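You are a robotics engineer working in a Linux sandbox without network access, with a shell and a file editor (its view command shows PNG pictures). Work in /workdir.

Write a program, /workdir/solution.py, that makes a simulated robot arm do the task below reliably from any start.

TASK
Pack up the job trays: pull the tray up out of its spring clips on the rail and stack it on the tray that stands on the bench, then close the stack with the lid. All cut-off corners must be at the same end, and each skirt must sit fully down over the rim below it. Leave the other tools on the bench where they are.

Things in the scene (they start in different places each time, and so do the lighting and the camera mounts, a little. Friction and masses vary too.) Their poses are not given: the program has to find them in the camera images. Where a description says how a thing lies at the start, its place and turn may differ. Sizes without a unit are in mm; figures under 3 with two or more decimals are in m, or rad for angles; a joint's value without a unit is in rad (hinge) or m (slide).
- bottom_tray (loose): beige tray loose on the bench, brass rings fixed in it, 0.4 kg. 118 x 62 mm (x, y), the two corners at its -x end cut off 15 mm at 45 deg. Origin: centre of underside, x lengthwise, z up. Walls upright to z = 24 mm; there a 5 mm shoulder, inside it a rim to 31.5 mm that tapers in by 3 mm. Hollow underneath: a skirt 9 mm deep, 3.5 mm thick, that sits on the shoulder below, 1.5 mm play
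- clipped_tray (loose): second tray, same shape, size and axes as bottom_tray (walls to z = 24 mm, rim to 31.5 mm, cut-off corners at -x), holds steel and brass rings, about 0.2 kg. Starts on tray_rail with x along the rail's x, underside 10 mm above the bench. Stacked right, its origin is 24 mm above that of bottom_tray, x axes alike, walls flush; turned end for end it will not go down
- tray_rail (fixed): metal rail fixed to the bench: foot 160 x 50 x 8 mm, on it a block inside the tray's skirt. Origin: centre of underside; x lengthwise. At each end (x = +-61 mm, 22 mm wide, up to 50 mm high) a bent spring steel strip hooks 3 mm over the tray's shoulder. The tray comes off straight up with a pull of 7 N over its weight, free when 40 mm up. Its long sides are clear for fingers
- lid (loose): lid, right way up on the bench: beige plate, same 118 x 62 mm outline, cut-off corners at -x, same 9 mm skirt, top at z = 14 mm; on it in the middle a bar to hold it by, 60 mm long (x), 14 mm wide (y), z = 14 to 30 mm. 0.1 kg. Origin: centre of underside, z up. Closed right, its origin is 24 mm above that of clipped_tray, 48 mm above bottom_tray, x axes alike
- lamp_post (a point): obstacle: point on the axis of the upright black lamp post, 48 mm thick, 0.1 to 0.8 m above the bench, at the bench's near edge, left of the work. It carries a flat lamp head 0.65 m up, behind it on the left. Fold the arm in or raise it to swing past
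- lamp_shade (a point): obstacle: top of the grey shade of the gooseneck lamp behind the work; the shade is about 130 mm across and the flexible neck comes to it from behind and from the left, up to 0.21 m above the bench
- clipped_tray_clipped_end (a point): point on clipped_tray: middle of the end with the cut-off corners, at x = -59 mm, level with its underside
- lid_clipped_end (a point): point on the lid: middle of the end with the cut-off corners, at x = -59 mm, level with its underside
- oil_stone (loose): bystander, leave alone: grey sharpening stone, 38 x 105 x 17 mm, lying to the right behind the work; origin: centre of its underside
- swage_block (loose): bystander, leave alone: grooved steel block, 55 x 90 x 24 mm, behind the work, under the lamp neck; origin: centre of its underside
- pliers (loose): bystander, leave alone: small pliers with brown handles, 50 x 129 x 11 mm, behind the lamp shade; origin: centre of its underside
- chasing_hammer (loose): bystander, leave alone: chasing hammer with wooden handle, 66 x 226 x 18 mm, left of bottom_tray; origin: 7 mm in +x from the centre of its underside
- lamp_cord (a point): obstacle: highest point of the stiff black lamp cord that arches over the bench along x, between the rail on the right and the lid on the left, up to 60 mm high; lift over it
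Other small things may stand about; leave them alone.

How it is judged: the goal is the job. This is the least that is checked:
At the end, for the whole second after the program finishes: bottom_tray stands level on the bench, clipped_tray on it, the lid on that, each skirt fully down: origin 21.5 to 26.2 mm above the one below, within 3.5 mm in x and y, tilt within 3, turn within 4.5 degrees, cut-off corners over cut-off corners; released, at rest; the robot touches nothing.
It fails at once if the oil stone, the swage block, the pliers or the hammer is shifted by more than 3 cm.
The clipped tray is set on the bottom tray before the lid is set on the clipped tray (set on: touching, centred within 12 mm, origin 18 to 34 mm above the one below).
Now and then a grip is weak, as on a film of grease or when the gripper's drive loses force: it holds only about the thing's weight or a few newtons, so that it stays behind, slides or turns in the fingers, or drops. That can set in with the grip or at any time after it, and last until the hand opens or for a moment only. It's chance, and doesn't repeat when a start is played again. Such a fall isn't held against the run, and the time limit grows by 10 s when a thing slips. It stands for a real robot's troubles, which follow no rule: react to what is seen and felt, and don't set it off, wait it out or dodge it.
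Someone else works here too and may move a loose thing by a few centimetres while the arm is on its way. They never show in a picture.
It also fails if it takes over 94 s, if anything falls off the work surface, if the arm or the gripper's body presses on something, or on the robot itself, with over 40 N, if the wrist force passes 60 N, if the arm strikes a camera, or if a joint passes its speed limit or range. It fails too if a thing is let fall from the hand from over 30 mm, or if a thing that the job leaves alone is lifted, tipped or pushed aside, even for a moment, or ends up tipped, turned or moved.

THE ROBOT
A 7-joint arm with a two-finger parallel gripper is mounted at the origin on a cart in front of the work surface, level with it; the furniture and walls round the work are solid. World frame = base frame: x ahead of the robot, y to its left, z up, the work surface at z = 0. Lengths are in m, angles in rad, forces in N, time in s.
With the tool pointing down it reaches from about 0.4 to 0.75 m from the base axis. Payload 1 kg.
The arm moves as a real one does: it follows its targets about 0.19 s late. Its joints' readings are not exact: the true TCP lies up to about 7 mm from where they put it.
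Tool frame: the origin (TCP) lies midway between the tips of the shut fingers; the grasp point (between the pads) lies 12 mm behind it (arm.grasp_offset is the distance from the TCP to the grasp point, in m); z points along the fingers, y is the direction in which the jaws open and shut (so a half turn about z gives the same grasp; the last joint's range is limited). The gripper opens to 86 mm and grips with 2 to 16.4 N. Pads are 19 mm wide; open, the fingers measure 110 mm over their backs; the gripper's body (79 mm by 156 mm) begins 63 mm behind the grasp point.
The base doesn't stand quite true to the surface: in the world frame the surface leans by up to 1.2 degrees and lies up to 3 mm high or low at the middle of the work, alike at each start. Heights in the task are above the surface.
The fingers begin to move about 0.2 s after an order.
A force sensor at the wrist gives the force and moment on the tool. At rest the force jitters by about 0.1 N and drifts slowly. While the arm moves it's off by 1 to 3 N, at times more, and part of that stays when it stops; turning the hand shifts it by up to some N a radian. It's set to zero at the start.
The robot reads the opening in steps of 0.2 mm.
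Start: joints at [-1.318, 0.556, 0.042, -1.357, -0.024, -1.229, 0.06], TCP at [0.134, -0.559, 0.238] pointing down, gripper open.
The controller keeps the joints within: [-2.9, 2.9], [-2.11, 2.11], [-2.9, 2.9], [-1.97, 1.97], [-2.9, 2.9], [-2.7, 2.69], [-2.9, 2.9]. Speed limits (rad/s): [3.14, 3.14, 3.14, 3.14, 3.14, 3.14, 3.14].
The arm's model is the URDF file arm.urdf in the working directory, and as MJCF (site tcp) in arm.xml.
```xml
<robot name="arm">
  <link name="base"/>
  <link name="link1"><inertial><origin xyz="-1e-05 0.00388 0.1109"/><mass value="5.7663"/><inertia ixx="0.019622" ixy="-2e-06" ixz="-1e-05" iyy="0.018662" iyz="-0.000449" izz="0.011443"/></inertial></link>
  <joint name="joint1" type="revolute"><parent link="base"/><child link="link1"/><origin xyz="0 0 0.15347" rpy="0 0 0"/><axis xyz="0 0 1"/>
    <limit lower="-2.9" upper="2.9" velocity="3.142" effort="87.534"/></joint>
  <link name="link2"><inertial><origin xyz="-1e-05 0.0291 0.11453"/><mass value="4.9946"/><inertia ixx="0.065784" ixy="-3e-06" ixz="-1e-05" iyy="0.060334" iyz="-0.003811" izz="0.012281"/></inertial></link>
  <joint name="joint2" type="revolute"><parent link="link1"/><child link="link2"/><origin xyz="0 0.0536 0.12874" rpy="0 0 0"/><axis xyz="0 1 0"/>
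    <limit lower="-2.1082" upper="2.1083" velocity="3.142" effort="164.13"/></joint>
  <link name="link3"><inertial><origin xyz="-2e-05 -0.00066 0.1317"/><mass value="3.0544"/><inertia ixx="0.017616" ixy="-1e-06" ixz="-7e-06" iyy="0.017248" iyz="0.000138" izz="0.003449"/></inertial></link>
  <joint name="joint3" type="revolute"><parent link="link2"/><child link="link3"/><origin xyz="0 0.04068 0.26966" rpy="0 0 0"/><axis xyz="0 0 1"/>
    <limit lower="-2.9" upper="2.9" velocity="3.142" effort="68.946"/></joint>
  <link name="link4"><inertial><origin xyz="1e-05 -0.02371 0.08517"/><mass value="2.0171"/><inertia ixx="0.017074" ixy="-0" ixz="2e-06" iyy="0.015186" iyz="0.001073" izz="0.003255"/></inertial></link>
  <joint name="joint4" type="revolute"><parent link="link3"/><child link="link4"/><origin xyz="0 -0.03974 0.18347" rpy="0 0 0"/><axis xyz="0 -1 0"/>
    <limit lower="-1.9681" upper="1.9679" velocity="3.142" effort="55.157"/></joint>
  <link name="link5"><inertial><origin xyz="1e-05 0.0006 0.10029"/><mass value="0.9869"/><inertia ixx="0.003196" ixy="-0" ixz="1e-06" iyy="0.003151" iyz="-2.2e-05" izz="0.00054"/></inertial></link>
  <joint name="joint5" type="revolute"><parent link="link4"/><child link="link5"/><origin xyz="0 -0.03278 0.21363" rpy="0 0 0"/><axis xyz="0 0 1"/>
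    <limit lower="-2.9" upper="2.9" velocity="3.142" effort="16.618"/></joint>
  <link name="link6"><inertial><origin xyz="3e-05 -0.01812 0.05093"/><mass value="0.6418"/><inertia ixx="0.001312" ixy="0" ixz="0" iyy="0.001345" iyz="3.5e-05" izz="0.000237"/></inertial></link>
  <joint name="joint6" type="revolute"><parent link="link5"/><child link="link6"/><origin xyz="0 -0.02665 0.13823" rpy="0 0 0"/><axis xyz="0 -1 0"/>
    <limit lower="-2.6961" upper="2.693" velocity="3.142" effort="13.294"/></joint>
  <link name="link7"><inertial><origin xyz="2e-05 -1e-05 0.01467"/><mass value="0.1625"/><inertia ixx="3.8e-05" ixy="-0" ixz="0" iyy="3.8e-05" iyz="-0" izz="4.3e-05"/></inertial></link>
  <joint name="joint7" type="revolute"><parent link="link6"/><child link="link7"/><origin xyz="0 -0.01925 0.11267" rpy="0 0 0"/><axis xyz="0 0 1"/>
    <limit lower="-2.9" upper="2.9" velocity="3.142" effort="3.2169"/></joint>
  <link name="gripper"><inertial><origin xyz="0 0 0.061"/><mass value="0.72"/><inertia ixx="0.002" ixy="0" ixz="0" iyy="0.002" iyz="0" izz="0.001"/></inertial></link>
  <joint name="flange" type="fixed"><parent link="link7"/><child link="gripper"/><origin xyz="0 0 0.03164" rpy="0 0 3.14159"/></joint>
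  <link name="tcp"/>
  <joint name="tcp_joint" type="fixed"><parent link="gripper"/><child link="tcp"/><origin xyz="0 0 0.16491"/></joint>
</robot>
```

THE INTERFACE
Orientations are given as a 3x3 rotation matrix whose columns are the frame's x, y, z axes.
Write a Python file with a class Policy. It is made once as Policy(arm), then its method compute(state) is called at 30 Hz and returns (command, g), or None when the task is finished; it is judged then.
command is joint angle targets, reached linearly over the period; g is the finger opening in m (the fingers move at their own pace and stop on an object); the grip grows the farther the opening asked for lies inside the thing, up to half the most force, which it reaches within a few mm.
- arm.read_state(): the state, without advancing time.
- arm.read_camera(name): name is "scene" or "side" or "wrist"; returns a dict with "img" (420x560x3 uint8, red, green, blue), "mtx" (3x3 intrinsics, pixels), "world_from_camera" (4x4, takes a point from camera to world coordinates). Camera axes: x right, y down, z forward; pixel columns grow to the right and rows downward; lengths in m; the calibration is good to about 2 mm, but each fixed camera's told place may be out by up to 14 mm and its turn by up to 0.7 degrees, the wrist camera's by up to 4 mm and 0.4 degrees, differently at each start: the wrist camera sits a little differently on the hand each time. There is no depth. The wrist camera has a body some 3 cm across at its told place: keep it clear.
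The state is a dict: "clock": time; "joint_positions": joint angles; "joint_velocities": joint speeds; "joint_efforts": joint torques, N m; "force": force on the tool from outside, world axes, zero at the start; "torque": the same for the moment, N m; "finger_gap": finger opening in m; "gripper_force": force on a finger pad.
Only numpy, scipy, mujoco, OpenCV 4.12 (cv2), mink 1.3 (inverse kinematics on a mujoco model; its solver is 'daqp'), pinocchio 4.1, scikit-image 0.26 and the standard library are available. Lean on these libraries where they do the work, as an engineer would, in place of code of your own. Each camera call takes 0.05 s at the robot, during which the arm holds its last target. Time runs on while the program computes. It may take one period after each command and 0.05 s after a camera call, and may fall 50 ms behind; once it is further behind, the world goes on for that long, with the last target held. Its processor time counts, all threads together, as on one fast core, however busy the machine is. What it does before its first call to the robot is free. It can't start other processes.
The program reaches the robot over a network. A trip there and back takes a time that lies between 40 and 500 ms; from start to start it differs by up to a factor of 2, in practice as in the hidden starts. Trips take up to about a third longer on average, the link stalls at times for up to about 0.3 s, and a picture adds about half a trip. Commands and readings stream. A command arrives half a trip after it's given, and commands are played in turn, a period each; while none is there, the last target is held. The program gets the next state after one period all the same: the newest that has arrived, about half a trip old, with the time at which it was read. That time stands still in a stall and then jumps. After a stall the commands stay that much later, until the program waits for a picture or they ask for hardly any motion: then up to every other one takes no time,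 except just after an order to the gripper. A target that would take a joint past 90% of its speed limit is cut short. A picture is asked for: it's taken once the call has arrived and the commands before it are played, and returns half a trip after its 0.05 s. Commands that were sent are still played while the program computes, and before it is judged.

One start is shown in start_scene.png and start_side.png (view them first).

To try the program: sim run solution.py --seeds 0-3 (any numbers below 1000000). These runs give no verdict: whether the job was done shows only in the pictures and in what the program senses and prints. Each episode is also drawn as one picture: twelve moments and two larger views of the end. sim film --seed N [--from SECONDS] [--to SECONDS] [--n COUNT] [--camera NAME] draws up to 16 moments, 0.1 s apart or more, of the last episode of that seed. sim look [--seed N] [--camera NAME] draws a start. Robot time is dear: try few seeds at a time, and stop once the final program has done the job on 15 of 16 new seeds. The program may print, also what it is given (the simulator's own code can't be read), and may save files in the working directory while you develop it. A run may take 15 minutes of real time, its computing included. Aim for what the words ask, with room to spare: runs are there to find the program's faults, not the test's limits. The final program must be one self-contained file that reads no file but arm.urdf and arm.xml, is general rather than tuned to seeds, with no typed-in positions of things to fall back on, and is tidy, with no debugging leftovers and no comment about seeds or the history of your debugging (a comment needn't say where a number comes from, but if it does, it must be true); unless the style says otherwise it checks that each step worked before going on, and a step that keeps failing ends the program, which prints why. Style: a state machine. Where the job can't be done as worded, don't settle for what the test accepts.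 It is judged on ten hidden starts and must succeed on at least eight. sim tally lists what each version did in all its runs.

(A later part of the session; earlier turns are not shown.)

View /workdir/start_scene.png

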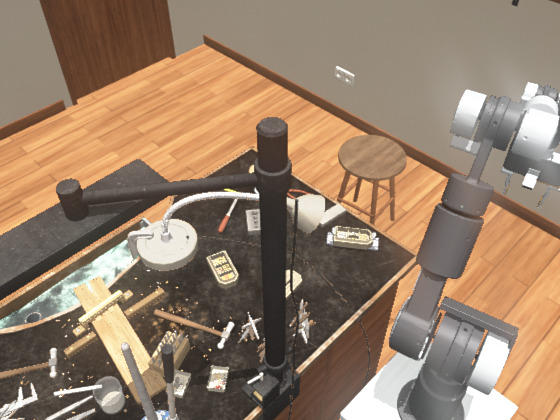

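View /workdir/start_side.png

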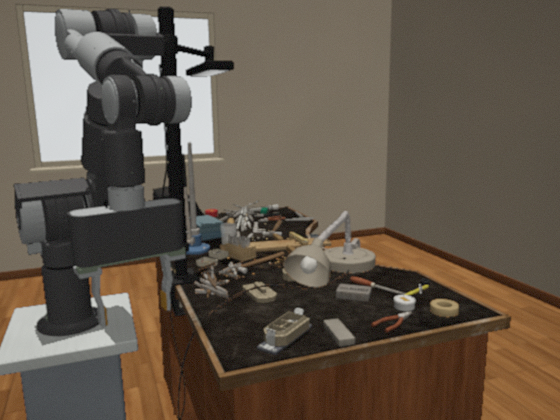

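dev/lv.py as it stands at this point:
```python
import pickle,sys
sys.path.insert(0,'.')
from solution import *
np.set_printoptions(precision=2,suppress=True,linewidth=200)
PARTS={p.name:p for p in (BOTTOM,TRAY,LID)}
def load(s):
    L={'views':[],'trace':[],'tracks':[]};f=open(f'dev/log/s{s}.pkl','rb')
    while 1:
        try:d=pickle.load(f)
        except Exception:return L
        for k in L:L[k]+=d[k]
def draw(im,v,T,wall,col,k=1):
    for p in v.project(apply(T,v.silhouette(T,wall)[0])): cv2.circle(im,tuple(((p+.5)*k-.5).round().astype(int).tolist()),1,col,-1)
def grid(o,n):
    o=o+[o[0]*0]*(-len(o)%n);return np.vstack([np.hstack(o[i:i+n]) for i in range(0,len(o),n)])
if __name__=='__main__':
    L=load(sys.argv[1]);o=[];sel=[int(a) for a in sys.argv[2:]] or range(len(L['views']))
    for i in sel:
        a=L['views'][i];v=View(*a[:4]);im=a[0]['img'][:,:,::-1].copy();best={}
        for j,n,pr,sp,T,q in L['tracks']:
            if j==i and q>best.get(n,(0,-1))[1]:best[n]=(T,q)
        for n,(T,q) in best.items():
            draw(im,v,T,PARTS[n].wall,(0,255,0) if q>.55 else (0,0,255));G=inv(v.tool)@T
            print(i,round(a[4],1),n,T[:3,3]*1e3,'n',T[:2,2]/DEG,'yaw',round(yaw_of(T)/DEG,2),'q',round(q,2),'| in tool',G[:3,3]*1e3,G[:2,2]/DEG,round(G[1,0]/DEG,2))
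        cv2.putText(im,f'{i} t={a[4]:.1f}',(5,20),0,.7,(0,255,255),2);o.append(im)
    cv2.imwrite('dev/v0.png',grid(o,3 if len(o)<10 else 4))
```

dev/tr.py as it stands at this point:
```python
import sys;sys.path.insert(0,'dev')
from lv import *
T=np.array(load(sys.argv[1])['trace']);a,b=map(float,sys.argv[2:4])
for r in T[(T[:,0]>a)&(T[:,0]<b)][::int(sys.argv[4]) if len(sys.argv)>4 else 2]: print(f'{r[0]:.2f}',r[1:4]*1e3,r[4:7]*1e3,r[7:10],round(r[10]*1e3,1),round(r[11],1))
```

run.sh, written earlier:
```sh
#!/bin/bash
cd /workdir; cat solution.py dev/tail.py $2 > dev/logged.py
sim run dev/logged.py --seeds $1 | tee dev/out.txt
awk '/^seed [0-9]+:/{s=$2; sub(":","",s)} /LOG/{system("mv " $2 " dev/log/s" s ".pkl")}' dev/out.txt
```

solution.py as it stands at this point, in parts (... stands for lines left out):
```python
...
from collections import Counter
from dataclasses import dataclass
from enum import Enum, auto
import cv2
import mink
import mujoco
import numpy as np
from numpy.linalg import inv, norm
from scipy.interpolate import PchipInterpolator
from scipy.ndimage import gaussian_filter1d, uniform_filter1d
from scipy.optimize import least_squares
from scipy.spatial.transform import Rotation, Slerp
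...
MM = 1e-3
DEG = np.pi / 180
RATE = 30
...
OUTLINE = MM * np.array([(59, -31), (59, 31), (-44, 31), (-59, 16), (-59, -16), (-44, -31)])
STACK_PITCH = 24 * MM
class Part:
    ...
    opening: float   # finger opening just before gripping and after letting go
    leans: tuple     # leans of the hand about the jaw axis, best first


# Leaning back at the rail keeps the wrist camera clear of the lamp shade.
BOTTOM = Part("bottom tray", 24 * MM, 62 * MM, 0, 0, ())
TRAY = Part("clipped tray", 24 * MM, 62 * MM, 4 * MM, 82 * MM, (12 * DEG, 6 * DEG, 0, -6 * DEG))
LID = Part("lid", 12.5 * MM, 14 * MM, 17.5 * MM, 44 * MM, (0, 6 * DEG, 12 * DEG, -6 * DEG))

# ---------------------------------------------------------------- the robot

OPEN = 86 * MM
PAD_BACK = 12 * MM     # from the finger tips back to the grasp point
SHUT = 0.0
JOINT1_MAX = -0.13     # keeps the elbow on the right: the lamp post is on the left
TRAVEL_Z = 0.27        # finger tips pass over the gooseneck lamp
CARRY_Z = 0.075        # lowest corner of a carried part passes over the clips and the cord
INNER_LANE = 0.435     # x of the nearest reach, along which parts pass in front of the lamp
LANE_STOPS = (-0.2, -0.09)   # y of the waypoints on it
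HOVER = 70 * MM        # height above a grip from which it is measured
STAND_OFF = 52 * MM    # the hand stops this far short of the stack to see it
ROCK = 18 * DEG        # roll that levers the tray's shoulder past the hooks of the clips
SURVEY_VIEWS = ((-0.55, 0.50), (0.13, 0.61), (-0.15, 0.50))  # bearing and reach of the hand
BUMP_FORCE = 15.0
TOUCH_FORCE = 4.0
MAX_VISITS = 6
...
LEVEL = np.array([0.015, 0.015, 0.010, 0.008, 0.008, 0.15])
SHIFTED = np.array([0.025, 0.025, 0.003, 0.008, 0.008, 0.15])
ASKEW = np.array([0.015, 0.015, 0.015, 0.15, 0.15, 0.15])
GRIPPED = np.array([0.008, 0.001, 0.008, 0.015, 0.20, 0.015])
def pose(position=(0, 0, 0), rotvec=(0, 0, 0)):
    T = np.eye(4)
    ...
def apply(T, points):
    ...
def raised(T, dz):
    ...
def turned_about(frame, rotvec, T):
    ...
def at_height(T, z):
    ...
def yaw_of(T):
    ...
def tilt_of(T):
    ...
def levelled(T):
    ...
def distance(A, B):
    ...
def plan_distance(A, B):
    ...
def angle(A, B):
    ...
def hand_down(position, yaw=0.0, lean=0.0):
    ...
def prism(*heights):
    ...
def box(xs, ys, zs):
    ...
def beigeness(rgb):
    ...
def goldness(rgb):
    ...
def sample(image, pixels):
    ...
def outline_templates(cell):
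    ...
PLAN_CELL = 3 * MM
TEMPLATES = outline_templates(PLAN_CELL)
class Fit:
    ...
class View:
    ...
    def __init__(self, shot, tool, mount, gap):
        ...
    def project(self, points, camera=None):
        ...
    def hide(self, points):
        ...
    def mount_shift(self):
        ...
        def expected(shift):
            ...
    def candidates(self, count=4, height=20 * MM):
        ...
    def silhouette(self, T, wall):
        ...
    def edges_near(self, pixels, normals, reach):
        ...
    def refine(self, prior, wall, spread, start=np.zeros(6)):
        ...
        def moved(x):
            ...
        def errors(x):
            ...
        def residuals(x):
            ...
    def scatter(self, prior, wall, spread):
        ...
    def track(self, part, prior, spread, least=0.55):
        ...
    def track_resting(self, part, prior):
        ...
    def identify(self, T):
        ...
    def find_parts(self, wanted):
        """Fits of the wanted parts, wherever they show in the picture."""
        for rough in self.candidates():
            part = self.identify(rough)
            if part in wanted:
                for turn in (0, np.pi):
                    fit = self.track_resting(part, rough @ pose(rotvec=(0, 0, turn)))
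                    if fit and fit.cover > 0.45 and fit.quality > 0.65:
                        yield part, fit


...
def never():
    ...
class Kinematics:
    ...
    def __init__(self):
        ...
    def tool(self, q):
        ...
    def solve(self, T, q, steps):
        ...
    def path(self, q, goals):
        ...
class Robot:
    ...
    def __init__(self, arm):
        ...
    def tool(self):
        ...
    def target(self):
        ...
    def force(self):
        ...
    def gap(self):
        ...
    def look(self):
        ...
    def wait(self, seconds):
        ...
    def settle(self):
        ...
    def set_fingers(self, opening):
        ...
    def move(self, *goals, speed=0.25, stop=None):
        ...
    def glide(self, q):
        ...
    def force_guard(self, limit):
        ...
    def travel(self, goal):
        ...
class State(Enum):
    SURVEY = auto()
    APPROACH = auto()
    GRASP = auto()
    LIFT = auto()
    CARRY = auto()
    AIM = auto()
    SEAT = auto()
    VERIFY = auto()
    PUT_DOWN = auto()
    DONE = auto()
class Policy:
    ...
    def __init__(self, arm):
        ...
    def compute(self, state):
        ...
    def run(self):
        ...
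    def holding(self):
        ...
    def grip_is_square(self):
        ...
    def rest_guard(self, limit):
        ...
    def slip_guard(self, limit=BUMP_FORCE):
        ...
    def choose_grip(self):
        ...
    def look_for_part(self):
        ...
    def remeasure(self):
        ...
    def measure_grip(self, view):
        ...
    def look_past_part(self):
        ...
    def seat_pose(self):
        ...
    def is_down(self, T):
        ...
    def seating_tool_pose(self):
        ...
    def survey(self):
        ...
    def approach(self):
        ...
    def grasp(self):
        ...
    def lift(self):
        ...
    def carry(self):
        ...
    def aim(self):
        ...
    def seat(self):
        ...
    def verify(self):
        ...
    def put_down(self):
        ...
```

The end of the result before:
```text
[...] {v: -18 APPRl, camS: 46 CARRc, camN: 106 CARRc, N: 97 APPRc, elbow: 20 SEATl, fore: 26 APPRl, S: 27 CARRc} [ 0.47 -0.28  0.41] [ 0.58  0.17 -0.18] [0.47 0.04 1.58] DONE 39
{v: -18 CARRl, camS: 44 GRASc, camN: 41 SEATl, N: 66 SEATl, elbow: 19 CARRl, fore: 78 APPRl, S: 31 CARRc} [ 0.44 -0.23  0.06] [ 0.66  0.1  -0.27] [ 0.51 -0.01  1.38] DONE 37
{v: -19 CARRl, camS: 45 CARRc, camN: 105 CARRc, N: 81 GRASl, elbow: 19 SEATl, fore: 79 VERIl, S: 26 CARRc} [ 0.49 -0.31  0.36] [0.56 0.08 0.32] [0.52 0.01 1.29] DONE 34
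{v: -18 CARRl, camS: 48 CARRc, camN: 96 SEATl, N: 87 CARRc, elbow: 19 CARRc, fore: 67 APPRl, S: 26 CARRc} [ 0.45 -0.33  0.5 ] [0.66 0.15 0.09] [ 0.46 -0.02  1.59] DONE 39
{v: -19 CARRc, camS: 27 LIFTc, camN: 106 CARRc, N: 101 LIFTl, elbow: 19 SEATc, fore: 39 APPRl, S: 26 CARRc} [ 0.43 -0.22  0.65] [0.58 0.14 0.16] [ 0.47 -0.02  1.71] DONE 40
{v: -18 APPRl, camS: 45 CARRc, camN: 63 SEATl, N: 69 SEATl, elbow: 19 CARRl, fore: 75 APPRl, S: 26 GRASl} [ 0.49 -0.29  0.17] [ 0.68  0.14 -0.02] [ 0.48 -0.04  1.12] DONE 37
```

```bash
cd /workdir; sed -i 's/(0, 6 \* DEG, 12 \* DEG, -6 \* DEG)/(6 * DEG, 12 * DEG, 0, -6 * DEG)/; s/fit.cover > 0.45/fit.cover > 0.52/' solution.py; dev/run.sh 0,3,7,17,18,31,42,44
```

```text
seed 0: ran (44.03 s, 1.44 s of it while the program computed)
  peaks (forces smoothed over 0.04 s; joint_speed as a share of its limit): {'wrist_N': 6.75, 'joint_speed': 0.57}
  printed:
    LOG dev/log/1799219894.779.pkl
      4.4 s  clipped tray found -> APPROACH
      8.3 s  clipped tray measured -> GRASP
     11.2 s  clipped tray gripped -> LIFT
     15.1 s  clipped tray lifted -> CARRY
     19.7 s  clipped tray at the stack -> AIM
     19.7 s  bottom tray measured -> SEAT
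     24.3 s  clipped tray released -0.4 mm from its seat -> VERIFY
     25.2 s  clipped tray is down (-0.4 mm, 1.2 mm aside, tilt 0.7 deg) -> APPROACH
     29.9 s  lid measured -> GRASP
     33.0 s  lid gripped -> LIFT
     34.5 s  lid lifted -> CARRY
     37.3 s  lid at the stack -> AIM
     37.3 s  clipped tray measured -> SEAT
     41.7 s  lid released +0.6 mm from its seat -> VERIFY
     42.6 s  lid is down (+0.2 mm, 1.0 mm aside, tilt 0.2 deg) -> DONE
seed 3: ran (43.09 s, 1.38 s of it while the program computed)
  peaks (forces smoothed over 0.04 s; joint_speed as a share of its limit): {'wrist_N': 9.11, 'joint_speed': 0.56}; upsets: ['bottom_tray was moved 25 mm at 3.6 s']
  printed:
    LOG dev/log/1799219890.737.pkl
      4.4 s  clipped tray found -> APPROACH
      8.3 s  clipped tray measured -> GRASP
     11.2 s  clipped tray gripped -> LIFT
     15.1 s  clipped tray lifted -> CARRY
     17.7 s  clipped tray at the stack -> AIM
     17.7 s  bottom tray measured -> SEAT
     23.3 s  clipped tray released -0.2 mm from its seat -> VERIFY
     24.3 s  clipped tray is down (-0.2 mm, 1.3 mm aside, tilt 0.4 deg) -> APPROACH
     28.9 s  lid measured -> GRASP
     31.9 s  lid gripped -> LIFT
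     33.5 s  lid lifted -> CARRY
     36.2 s  lid at the stack -> AIM
     36.2 s  clipped tray measured -> SEAT
     40.7 s  lid released +0.4 mm from its seat -> VERIFY
     41.6 s  lid is down (+0.0 mm, 1.3 mm aside, tilt 0.8 deg) -> DONE
seed 7: ran (49.23 s, 1.95 s of it while the program computed)
  peaks (forces smoothed over 0.04 s; joint_speed as a share of its limit): {'wrist_N': 9.33, 'joint_speed': 0.57}
  printed:
    LOG dev/log/1799219895.201.pkl
      5.1 s  clipped tray found -> APPROACH
      9.2 s  clipped tray measured -> GRASP
     12.3 s  clipped tray gripped -> LIFT
     16.2 s  clipped tray lifted -> CARRY
     20.8 s  clipped tray at the stack -> AIM
     20.8 s  bottom tray measured -> SEAT
     26.5 s  clipped tray released -0.9 mm from its seat -> VERIFY
     27.6 s  clipped tray is down (-0.2 mm, 1.2 mm aside, tilt 0.7 deg) -> APPROACH
     32.8 s  lid measured -> GRASP
     36.0 s  lid gripped -> LIFT
     37.5 s  lid lifted -> CARRY
     40.9 s  lid at the stack -> AIM
     40.9 s  clipped tray measured -> SEAT
     46.8 s  lid released -1.0 mm from its seat -> VERIFY
     47.7 s  lid is down (-0.0 mm, 0.7 mm aside, tilt 0.5 deg) -> DONE
seed 17: ran (42.37 s, 1.2 s of it while the program computed)
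  peaks (forces smoothed over 0.04 s; joint_speed as a share of its limit): {'wrist_N': 7.35, 'joint_speed': 0.55}
  printed:
    LOG dev/log/1799219894.810.pkl
      4.3 s  clipped tray found -> APPROACH
      8.1 s  clipped tray measured -> GRASP
     11.0 s  clipped tray gripped -> LIFT
     14.8 s  clipped tray lifted -> CARRY
     18.1 s  clipped tray at the stack -> AIM
     18.1 s  bottom tray measured -> SEAT
     23.8 s  clipped tray released -0.5 mm from its seat -> VERIFY
     24.8 s  clipped tray is down (-0.0 mm, 2.0 mm aside, tilt 0.5 deg) -> APPROACH
     28.8 s  lid measured -> GRASP
     31.7 s  lid gripped -> LIFT
     33.3 s  lid lifted -> CARRY
     35.6 s  lid at the stack -> AIM
     35.6 s  clipped tray measured -> SEAT
     39.9 s  lid released +0.9 mm from its seat -> VERIFY
     40.9 s  lid is down (+0.4 mm, 0.9 mm aside, tilt 0.8 deg) -> DONE
seed 18: ran (49.78 s, 1.89 s of it while the program computed)
  peaks (forces smoothed over 0.04 s; joint_speed as a share of its limit): {'wrist_N': 8.68, 'joint_speed': 0.57}; upsets: ['bottom_tray was moved 35 mm at 17.3 s']
  printed:
    LOG dev/log/1799219987.585.pkl
      4.3 s  clipped tray found -> APPROACH
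      8.2 s  clipped tray measured -> GRASP
     11.1 s  clipped tray gripped -> LIFT
     15.0 s  clipped tray lifted -> CARRY
     18.8 s  clipped tray at the stack -> AIM
     20.0 s  bottom tray is not where it was -> CARRY
     21.1 s  clipped tray at the stack -> AIM
     21.1 s  bottom tray measured -> SEAT
     24.4 s  clipped tray stopped 4.5 mm high -> CARRY
     25.4 s  clipped tray at the stack -> AIM
     25.4 s  bottom tray measured -> SEAT
     29.9 s  clipped tray released +0.6 mm from its seat -> VERIFY
     30.9 s  clipped tray is down (-0.4 mm, 1.5 mm aside, tilt 0.6 deg) -> APPROACH
     35.4 s  lid measured -> GRASP
     38.4 s  lid gripped -> LIFT
     39.9 s  lid lifted -> CARRY
     42.6 s  lid at the stack -> AIM
     42.6 s  clipped tray measured -> SEAT
     47.4 s  lid released +0.6 mm from its seat -> VERIFY
     48.3 s  lid is down (+0.1 mm, 0.6 mm aside, tilt 0.6 deg) -> DONE
seed 31: ran (50.22 s, 1.96 s of it while the program computed)
  peaks (forces smoothed over 0.04 s; joint_speed as a share of its limit): {'wrist_N': 7.93, 'joint_speed': 0.56}; upsets: ['bottom_tray was moved 18 mm at 18.5 s']
  printed:
    LOG dev/log/1799219991.727.pkl
      6.5 s  clipped tray found -> APPROACH
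      9.8 s  clipped tray measured -> GRASP
     12.8 s  clipped tray gripped -> LIFT
     16.6 s  clipped tray lifted -> CARRY
     19.8 s  clipped tray at the stack -> AIM
     19.8 s  bottom tray is not where it was -> CARRY
     20.7 s  clipped tray at the stack -> AIM
     20.7 s  bottom tray measured -> SEAT
     25.2 s  clipped tray released -0.3 mm from its seat -> VERIFY
     26.2 s  clipped tray is down (+0.2 mm, 1.0 mm aside, tilt 0.6 deg) -> APPROACH
     30.2 s  lid measured -> GRASP
     33.2 s  lid gripped -> LIFT
     34.8 s  lid lifted -> CARRY
     37.0 s  lid at the stack -> AIM
     37.0 s  clipped tray measured -> SEAT
     41.9 s  lid stopped 4.0 mm high -> CARRY
     42.9 s  lid at the stack -> AIM
     42.9 s  clipped tray measured -> SEAT
     47.8 s  lid released -0.5 mm from its seat -> VERIFY
     48.8 s  lid is down (+0.0 mm, 1.8 mm aside, tilt 0.4 deg) -> DONE
seed 42: ran (40.55 s, 0.98 s of it while the program computed)
  peaks (forces smoothed over 0.04 s; joint_speed as a share of its limit): {'wrist_N': 9.11, 'joint_speed': 0.55}
  printed:
    LOG dev/log/1799219989.085.pkl
      4.2 s  clipped tray found -> APPROACH
      8.1 s  clipped tray measured -> GRASP
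     10.9 s  clipped tray gripped -> LIFT
     14.8 s  clipped tray lifted -> CARRY
     19.0 s  clipped tray at the stack -> AIM
     19.0 s  bottom tray measured -> SEAT
     23.7 s  clipped tray released -0.7 mm from its seat -> VERIFY
     24.7 s  clipped tray is down (-0.0 mm, 1.7 mm aside, tilt 0.7 deg) -> APPROACH
     26.9 s  lid measured -> GRASP
     29.8 s  lid gripped -> LIFT
     31.4 s  lid lifted -> CARRY
     33.5 s  lid at the stack -> AIM
     33.5 s  clipped tray measured -> SEAT
     37.8 s  lid released +0.1 mm from its seat -> VERIFY
     39.1 s  lid is down (+0.2 mm, 1.1 mm aside, tilt 0.3 deg) -> DONE
seed 44: ran (40.75 s, 1.52 s of it while the program computed)
  peaks (forces smoothed over 0.04 s; joint_speed as a share of its limit): {'wrist_N': 8.3, 'joint_speed': 0.55}
  printed:
    LOG dev/log/1799220013.493.pkl
      4.8 s  clipped tray found -> APPROACH
      8.5 s  clipped tray measured -> GRASP
     11.4 s  clipped tray gripped -> LIFT
     15.2 s  clipped tray lifted -> CARRY
     18.4 s  clipped tray at the stack -> AIM
     18.4 s  bottom tray measured -> SEAT
     23.1 s  clipped tray released -0.5 mm from its seat -> VERIFY
     24.2 s  clipped tray is down (+0.0 mm, 0.9 mm aside, tilt 0.1 deg) -> APPROACH
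     27.7 s  lid measured -> GRASP
     30.7 s  lid gripped -> LIFT
     32.2 s  lid lifted -> CARRY
     33.9 s  lid at the stack -> AIM
     33.9 s  clipped tray measured -> SEAT
     38.4 s  lid released +0.8 mm from its seat -> VERIFY
     39.3 s  lid is down (+0.6 mm, 1.0 mm aside, tilt 0.2 deg) -> DONE
seed 0 drawn, picture: /workdir/pics/film_25_0.png
seed 3 drawn, picture: /workdir/pics/film_25_3.png
seed 7 drawn, picture: /workdir/pics/film_25_7.png
seed 17 drawn, picture: /workdir/pics/film_25_17.png
seed 18 drawn, picture: /workdir/pics/film_25_18.png
seed 31 drawn, picture: /workdir/pics/film_25_31.png
seed 42 drawn, picture: /workdir/pics/film_25_42.png
seed 44 drawn, picture: /workdir/pics/film_25_44.png
8 run
```

```bash
cd /workdir; for s in 0 3 7 17 42 44; do python3 dev/lv.py $s | awk '$2>13 && $2<22' | grep clipped; done; python3 dev/lv.py 31 | tail -9; python3 dev/tr.py 31 38 42 4;  python3 dev/lv.py 18 | tail -n +5; python3 dev/tr.py 18 21.8 24.4 3; python3 dev/lv.py 18 5 6 7 8 9 10 >/dev/null
```

View /workdir/dev/v0.png

```text
5 15.1 clipped tray [ 409.12 -225.04   91.65] n [-7.1  -4.61] yaw 31.88 q 0.94 | in tool [-0.93  0.02  3.98] [3.5  0.12] -0.12
6 19.7 clipped tray [611.27 132.06  76.41] n [ 3.05 -1.73] yaw -21.05 q 1.0 | in tool [-1.01 -0.07  4.14] [3.47 0.52] -0.06
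5 15.0 clipped tray [ 394.58 -323.17   91.83] n [-0.32  0.18] yaw 13.59 q 1.0 | in tool [-3.68  0.09  3.29] [11.69 -0.36] -0.15
6 17.7 clipped tray [523.66  84.96  84.81] n [11.17  2.61] yaw 10.41 q 0.96 | in tool [-3.57  0.18  3.2 ] [11.46 -0.55] -0.08
5 16.2 clipped tray [ 439.59 -256.11   92.51] n [0.24 0.73] yaw 35.04 q 0.92 | in tool [-3.08  0.09  3.19] [12.45 -0.55] -0.03
6 20.8 clipped tray [606.45 114.25  85.43] n [11.12 -4.44] yaw -26.51 q 0.92 | in tool [-3.04  0.23  3.34] [11.94 -0.97] 0.1
5 14.8 clipped tray [ 456.95 -302.83   91.13] n [4.39 1.97] yaw 24.62 q 0.98 | in tool [-4.52  0.01  3.25] [16.54  0.02] 0.18
6 18.1 clipped tray [605.24  79.11  89.99] n [16.43  0.9 ] yaw 3.21 q 0.81 | in tool [-4.62  0.02  3.3 ] [16.45  0.1 ] 0.22
5 14.8 clipped tray [ 434.53 -221.36   92.16] n [-0.31  0.86] yaw 42.07 q 0.98 | in tool [-3.19 -0.19  3.12] [12.18 -0.92] 0.25
6 19.0 clipped tray [590.96  60.61  85.16] n [12.2   0.33] yaw -5.02 q 0.84 | in tool [-3.28 -0.08  3.16] [12.13 -1.33] 0.3
5 15.2 clipped tray [ 392.08 -292.38   91.73] n [1.31 0.62] yaw 19.35 q 0.98 | in tool [-3.71  0.06  3.33] [13.33 -0.27] -0.31
6 18.4 clipped tray [585.86 110.42  86.26] n [12.25  3.84] yaw 16.8 q 0.85 | in tool [-3.7  -0.09  3.64] [12.82 -0.15] -0.09
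9 26.1 clipped tray [669.43 117.    20.64] n [-0.4   0.41] yaw 11.18 q 1.0 | in tool [52.52 18.69 93.33] [-0.29 -0.54] 0.18
10 30.2 lid [469.19 -48.35  -1.85] n [ 5.81 -4.41] yaw 64.34 q 0.83 | in tool [-11.81  -1.57  87.85] [4.51 7.52] 0.29
11 31.1 lid [469.74 -49.63  -1.75] n [-0.   0.2] yaw 64.37 q 0.85 | in tool [-7.69 -0.1  55.59] [ 6.17 -0.22] 0.06
12 34.7 lid [478.29 -30.33  81.96] n [-17.88 -37.57] yaw 64.08 q 0.94 | in tool [17.26 -0.08 14.39] [-37.22   0.01] 0.25
13 36.9 lid [636.47 108.86 135.35] n [-38.62  -7.48] yaw 11.05 q 0.89 | in tool [18.48  0.05 13.6 ] [-39.31  -0.03] 0.13
13 36.9 clipped tray [669.61 117.39  21.33] n [-0.01 -0.01] yaw 11.19 q 0.92 | in tool [ 52.57  -2.14 127.64] [0.02 0.12] -0.07
14 42.9 lid [618.2  107.82 129.64] n [0.51 0.01] yaw 10.95 q 0.95 | in tool [-0.87  0.22 20.42] [0.48 0.02] 0.29
14 42.9 clipped tray [663.57 114.47  20.94] n [0.02 0.01] yaw 11.2 q 0.98 | in tool [ 44.96   2.68 129.1 ] [ 0.01 -0.07] 0.03
15 48.7 lid [665.33 113.96  44.98] n [0.32 0.31] yaw 11.21 q 0.99 | in tool [52.93 20.2  82.48] [ 0.4  -0.33] 0.1
38.01 [670.68 117.16 119.98] [673.03 118.1  112.05] [-1.7   0.38 -0.75] 13.9 8.2
38.14 [671.34 117.52 114.23] [673.03 118.1  112.05] [-1.83  0.45 -1.49] 13.9 8.2
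38.27 [672.57 117.47 113.15] [673.03 118.1  112.05] [-2.11  0.29 -1.25] 13.9 8.2
38.41 [672.88 117.93 112.73] [673.03 118.1  112.04] [-2.29  0.   -1.16] 13.9 8.2
38.54 [673.   117.82 112.42] [673.03 118.1  111.84] [-2.65  0.19 -1.01] 13.9 8.2
38.67 [673.01 118.03 112.19] [673.03 118.1  111.28] [-2.43  0.07 -0.87] 13.9 8.2
38.81 [673.11 117.98 111.93] [673.03 118.1  110.23] [-2.44 -0.34 -0.79] 13.9 8.2
38.94 [673.37 118.19 111.47] [673.03 118.1  108.64] [-2.46 -0.43 -0.99] 13.9 8.2
39.08 [673.86 118.18 110.75] [673.03 118.1  106.48] [-2.31 -0.3  -0.97] 13.9 8.2
39.21 [674.5  118.63 109.63] [673.03 118.1  103.79] [-2.45  0.15 -0.95] 13.9 8.2
39.34 [675.1  118.74 107.94] [673.03 118.1  100.63] [-2.24 -0.69 -0.39] 13.9 8.2
39.48 [673.88 119.56 104.5 ] [673.03 118.1   97.09] [-2.26  0.03 -1.32] 13.9 8.2
39.61 [673.6  119.86 101.28] [673.03 118.1   93.29] [-1.91 -0.28  0.94] 13.9 8.2
39.74 [674.68 120.08  99.02] [673.03 118.1   89.35] [-1.53  0.23  2.2 ] 13.9 8.2
39.88 [672.83 119.12  93.36] [673.03 118.1   85.42] [-2.25  0.22  0.04] 13.9 8.2
40.01 [672.9  118.5   89.32] [673.03 118.1   81.61] [-2.41  0.66 -0.43] 13.9 8.2
40.14 [673.43 118.34  85.81] [673.03 118.1   78.07] [-1.26  0.21  0.82] 13.9 8.2
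40.27 [673.46 118.02  81.95] [673.03 118.1   74.92] [-1.52 -0.53  0.27] 13.9 8.2
40.41 [674.26 118.22  79.08] [673.03 118.1   72.22] [-0.42  0.22  1.2 ] 13.9 8.2
40.54 [672.12 117.64  74.82] [673.03 118.1   70.07] [-2.04  0.2  -1.44] 13.9 8.2
40.67 [671.96 117.66  71.62] [673.03 118.1   68.47] [-2.19  0.23 -0.24] 13.9 8.2
40.81 [672.72 117.82  70.04] [673.03 118.1   67.43] [-1.93 -0.86 -0.92] 13.9 8.2
40.94 [672.93 117.89  68.83] [673.03 118.1   66.86] [-2.15 -0.52  1.01] 13.9 8.2
41.08 [673.16 117.92  68.75] [673.03 118.1   66.67] [-3.19 -0.42  3.09] 13.9 8.2
41.21 [673.52 117.98  68.65] [673.03 118.1   68.47] [-3.55 -0.4   5.71] 13.9 8.2
41.34 [673.56 117.99  68.65] [673.03 118.1   68.47] [-3.52 -0.31  5.66] 13.9 8.2
41.48 [673.55 118.    68.65] [673.03 118.1   68.61] [-3.66 -0.3   5.71] 13.9 8.2
41.61 [673.56 117.98  68.65] [673.03 118.1   78.67] [-3.28 -0.39  5.62] 13.9 8.2
41.74 [673.52 117.97  68.67] [673.03 118.1   97.4 ] [-2.4  -0.07  4.93] 13.9 8.2
41.88 [667.16 116.23  70.99] [673.03 118.1  103.47] [-4.08  0.26 -2.68] 13.9 8.2
3 8.2 clipped tray [ 464.84 -262.64   10.22] n [-0.21 -0.02] yaw 28.27 q 0.9 | in tool [-20.94  -0.54  72.33] [11.81  0.39] 0.28
4 9.1 clipped tray [ 464.91 -262.9    10.21] n [-0.24 -0.13] yaw 28.26 q 0.9 | in tool [-11.45   0.08  41.35] [11.83  0.11] 0.01
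5 15.0 clipped tray [ 464.64 -264.67   91.84] n [-2.02 -1.23] yaw 27.81 q 1.0 | in tool [-3.18 -0.08  3.49] [9.61 0.04] 0.27
6 18.8 clipped tray [632.22 109.39  82.51] n [ 8.73 -3.98] yaw -24.62 q 0.81 | in tool [-3.1  -0.03  3.66] [9.6  0.05] 0.34
6 18.8 bottom tray [678.97  85.05  11.45] n [-0.01 -0.  ] yaw -30.2 q 0.0 | in tool [49.51  2.91 74.73] [-0.01  0.02] 5.91
7 19.9 clipped tray [605.27 121.57 141.56] n [ 8.9  -4.09] yaw -24.61 q 0.96 | in tool [-3.12 -0.06  3.64] [9.77 0.09] 0.31
7 19.9 bottom tray [711.56 100.81  -2.86] n [-0.19 -0.26] yaw -24.58 q 0.98 | in tool [102.35 -24.92 148.01] [-0.08  0.34] 0.29
8 21.1 clipped tray [661.37 123.39  83.1 ] n [ 8.54 -4.05] yaw -24.94 q 0.74 | in tool [-3.04 -0.07  3.73] [9.49 0.11] 0.33
8 21.1 bottom tray [711.4  101.45  -2.62] n [ 0.07 -0.  ] yaw -24.54 q 1.0 | in tool [51.52 -0.93 89.49] [ 0.11 -0.04] -0.07
9 25.3 clipped tray [663.75 123.28  82.47] n [ 4.76 -2.34] yaw -24.44 q 0.81 | in tool [-0.26  0.29  2.97] [5.32 0.18] -0.04
9 25.3 bottom tray [711.38 101.43  -2.58] n [ 0.06 -0.01] yaw -24.56 q 1.0 | in tool [52.11  0.41 88.04] [ 0.09 -0.01] 0.08
10 30.8 clipped tray [710.1  102.22  21.  ] n [-0.46  0.46] yaw -24.88 q 1.0 | in tool [49.41 17.48 93.99] [-0.54 -0.24] 0.31
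11 35.4 lid [539.88  23.11  -1.79] n [-0.01  0.21] yaw 69.54 q 1.0 | in tool [-12.31   0.62  88.43] [6.23 0.13] 0.03
12 36.3 lid [539.96  22.78  -1.7 ] n [0.03 0.22] yaw 69.51 q 1.0 | in tool [-8.11  0.23 55.41] [6.06 0.05] 0.08
13 39.9 lid [539.57  22.35  76.65] n [0.15 0.17] yaw 69.43 q 1.0 | in tool [-3.6   0.12 17.43] [6.21 0.04] 0.1
14 42.5 lid [659.66 124.52 102.72] n [ 5.5  -2.56] yaw -25.13 q 0.8 | in tool [-3.58  0.14 17.52] [6.11 0.03] 0.21
14 42.5 clipped tray [710.25 102.17  21.36] n [0.08 0.02] yaw -24.81 q 1.0 | in tool [51.66 -0.94 98.92] [ 0.11 -0.02] -0.1
15 48.3 lid [710.71 102.57  45.46] n [-0.28  0.57] yaw -24.77 q 0.96 | in tool [51.53 17.66 82.26] [-0.42 -0.41] -0.01
21.82 [664.36 121.88  85.84] [674.81 117.73  80.45] [ 0.35 -1.8  -2.15] 62.1 8.2
21.93 [665.89 120.92  85.35] [686.28 112.6   74.57] [ 0.09 -1.48 -3.05] 62.1 8.2
22.02 [672.67 119.53  83.81] [699.9  106.52  67.57] [-0.18 -1.92 -2.45] 62.1 8.2
22.12 [682.87 117.08  80.49] [713.35 100.48  60.97] [-0.16 -1.63 -2.13] 62.1 8.2
22.23 [693.98 113.54  74.55] [713.55 100.42  48.72] [ 0.32 -2.39 -1.21] 62.1 8.2
22.32 [706.06 108.96  67.85] [713.55 100.42  41.64] [ 1.12 -1.69 -3.19] 62.1 8.2
22.43 [712.66 104.88  58.7 ] [713.55 100.42  39.61] [ 0.4  -0.77 -1.04] 62.1 8.2
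22.52 [713.34 103.82  48.49] [713.55 100.42  39.57] [ 0.29 -1.3  -2.84] 62.1 8.2
22.62 [713.26 102.26  42.58] [713.55 100.42  39.57] [ 0.51 -1.64 -3.39] 62.1 8.2
22.73 [714.12 100.64  41.2 ] [713.55 100.42  39.57] [ 0.64 -1.78 -3.1 ] 62.1 8.2
22.82 [714.21 100.96  40.77] [713.55 100.42  39.56] [ 0.47 -1.81 -2.73] 62.1 8.2
22.93 [713.99 100.65  40.32] [713.55 100.42  39.09] [ 0.38 -1.4  -2.82] 62.1 8.2
23.02 [713.93  99.95  40.06] [713.56 100.41  37.54] [ 0.66 -1.79 -2.43] 62.1 8.2
23.12 [713.88 100.3   39.69] [713.58 100.4   35.02] [ 0.66 -1.64 -3.09] 62.1 8.2
23.23 [713.87 100.27  38.67] [713.58 100.4   32.12] [ 0.22 -1.74 -2.88] 62.1 8.2
23.32 [713.82  99.89  36.67] [713.56 100.41  29.6 ] [ 0.78 -1.7  -2.63] 62.1 8.2
23.43 [713.76 100.14  34.32] [713.55 100.42  28.05] [-0.68 -2.23 -1.73] 62.1 8.2
23.52 [713.54 100.05  31.43] [713.55 100.42  27.58] [-1.19 -1.5  -1.3 ] 61.9 8.2
23.62 [713.71  99.86  30.22] [713.57 100.4   30.35] [-1.7  -1.95  1.63] 61.9 8.2
23.73 [713.99  99.85  30.12] [713.57 100.4   30.35] [-2.82 -2.08  4.94] 61.9 8.2
23.82 [713.99  99.86  30.11] [713.57 100.4   30.35] [-2.67 -2.01  4.47] 61.9 8.2
23.93 [714.    99.85  30.12] [713.57 100.4   30.35] [-2.73 -1.98  4.33] 61.9 8.2
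24.02 [714.    99.86  30.11] [713.57 100.4   33.3 ] [-2.7  -1.81  4.4 ] 61.9 8.2
24.12 [714.    99.85  30.11] [713.57 100.4   45.34] [-2.66 -1.78  4.52] 61.9 8.2
24.23 [713.97  99.93  30.12] [713.57 100.4   59.28] [-1.01 -2.59  3.74] 61.9 8.2
24.32 [709.06  99.91  30.74] [713.57 100.4   65.21] [-0.81 -1.79 -3.74] 61.9 8.2
```

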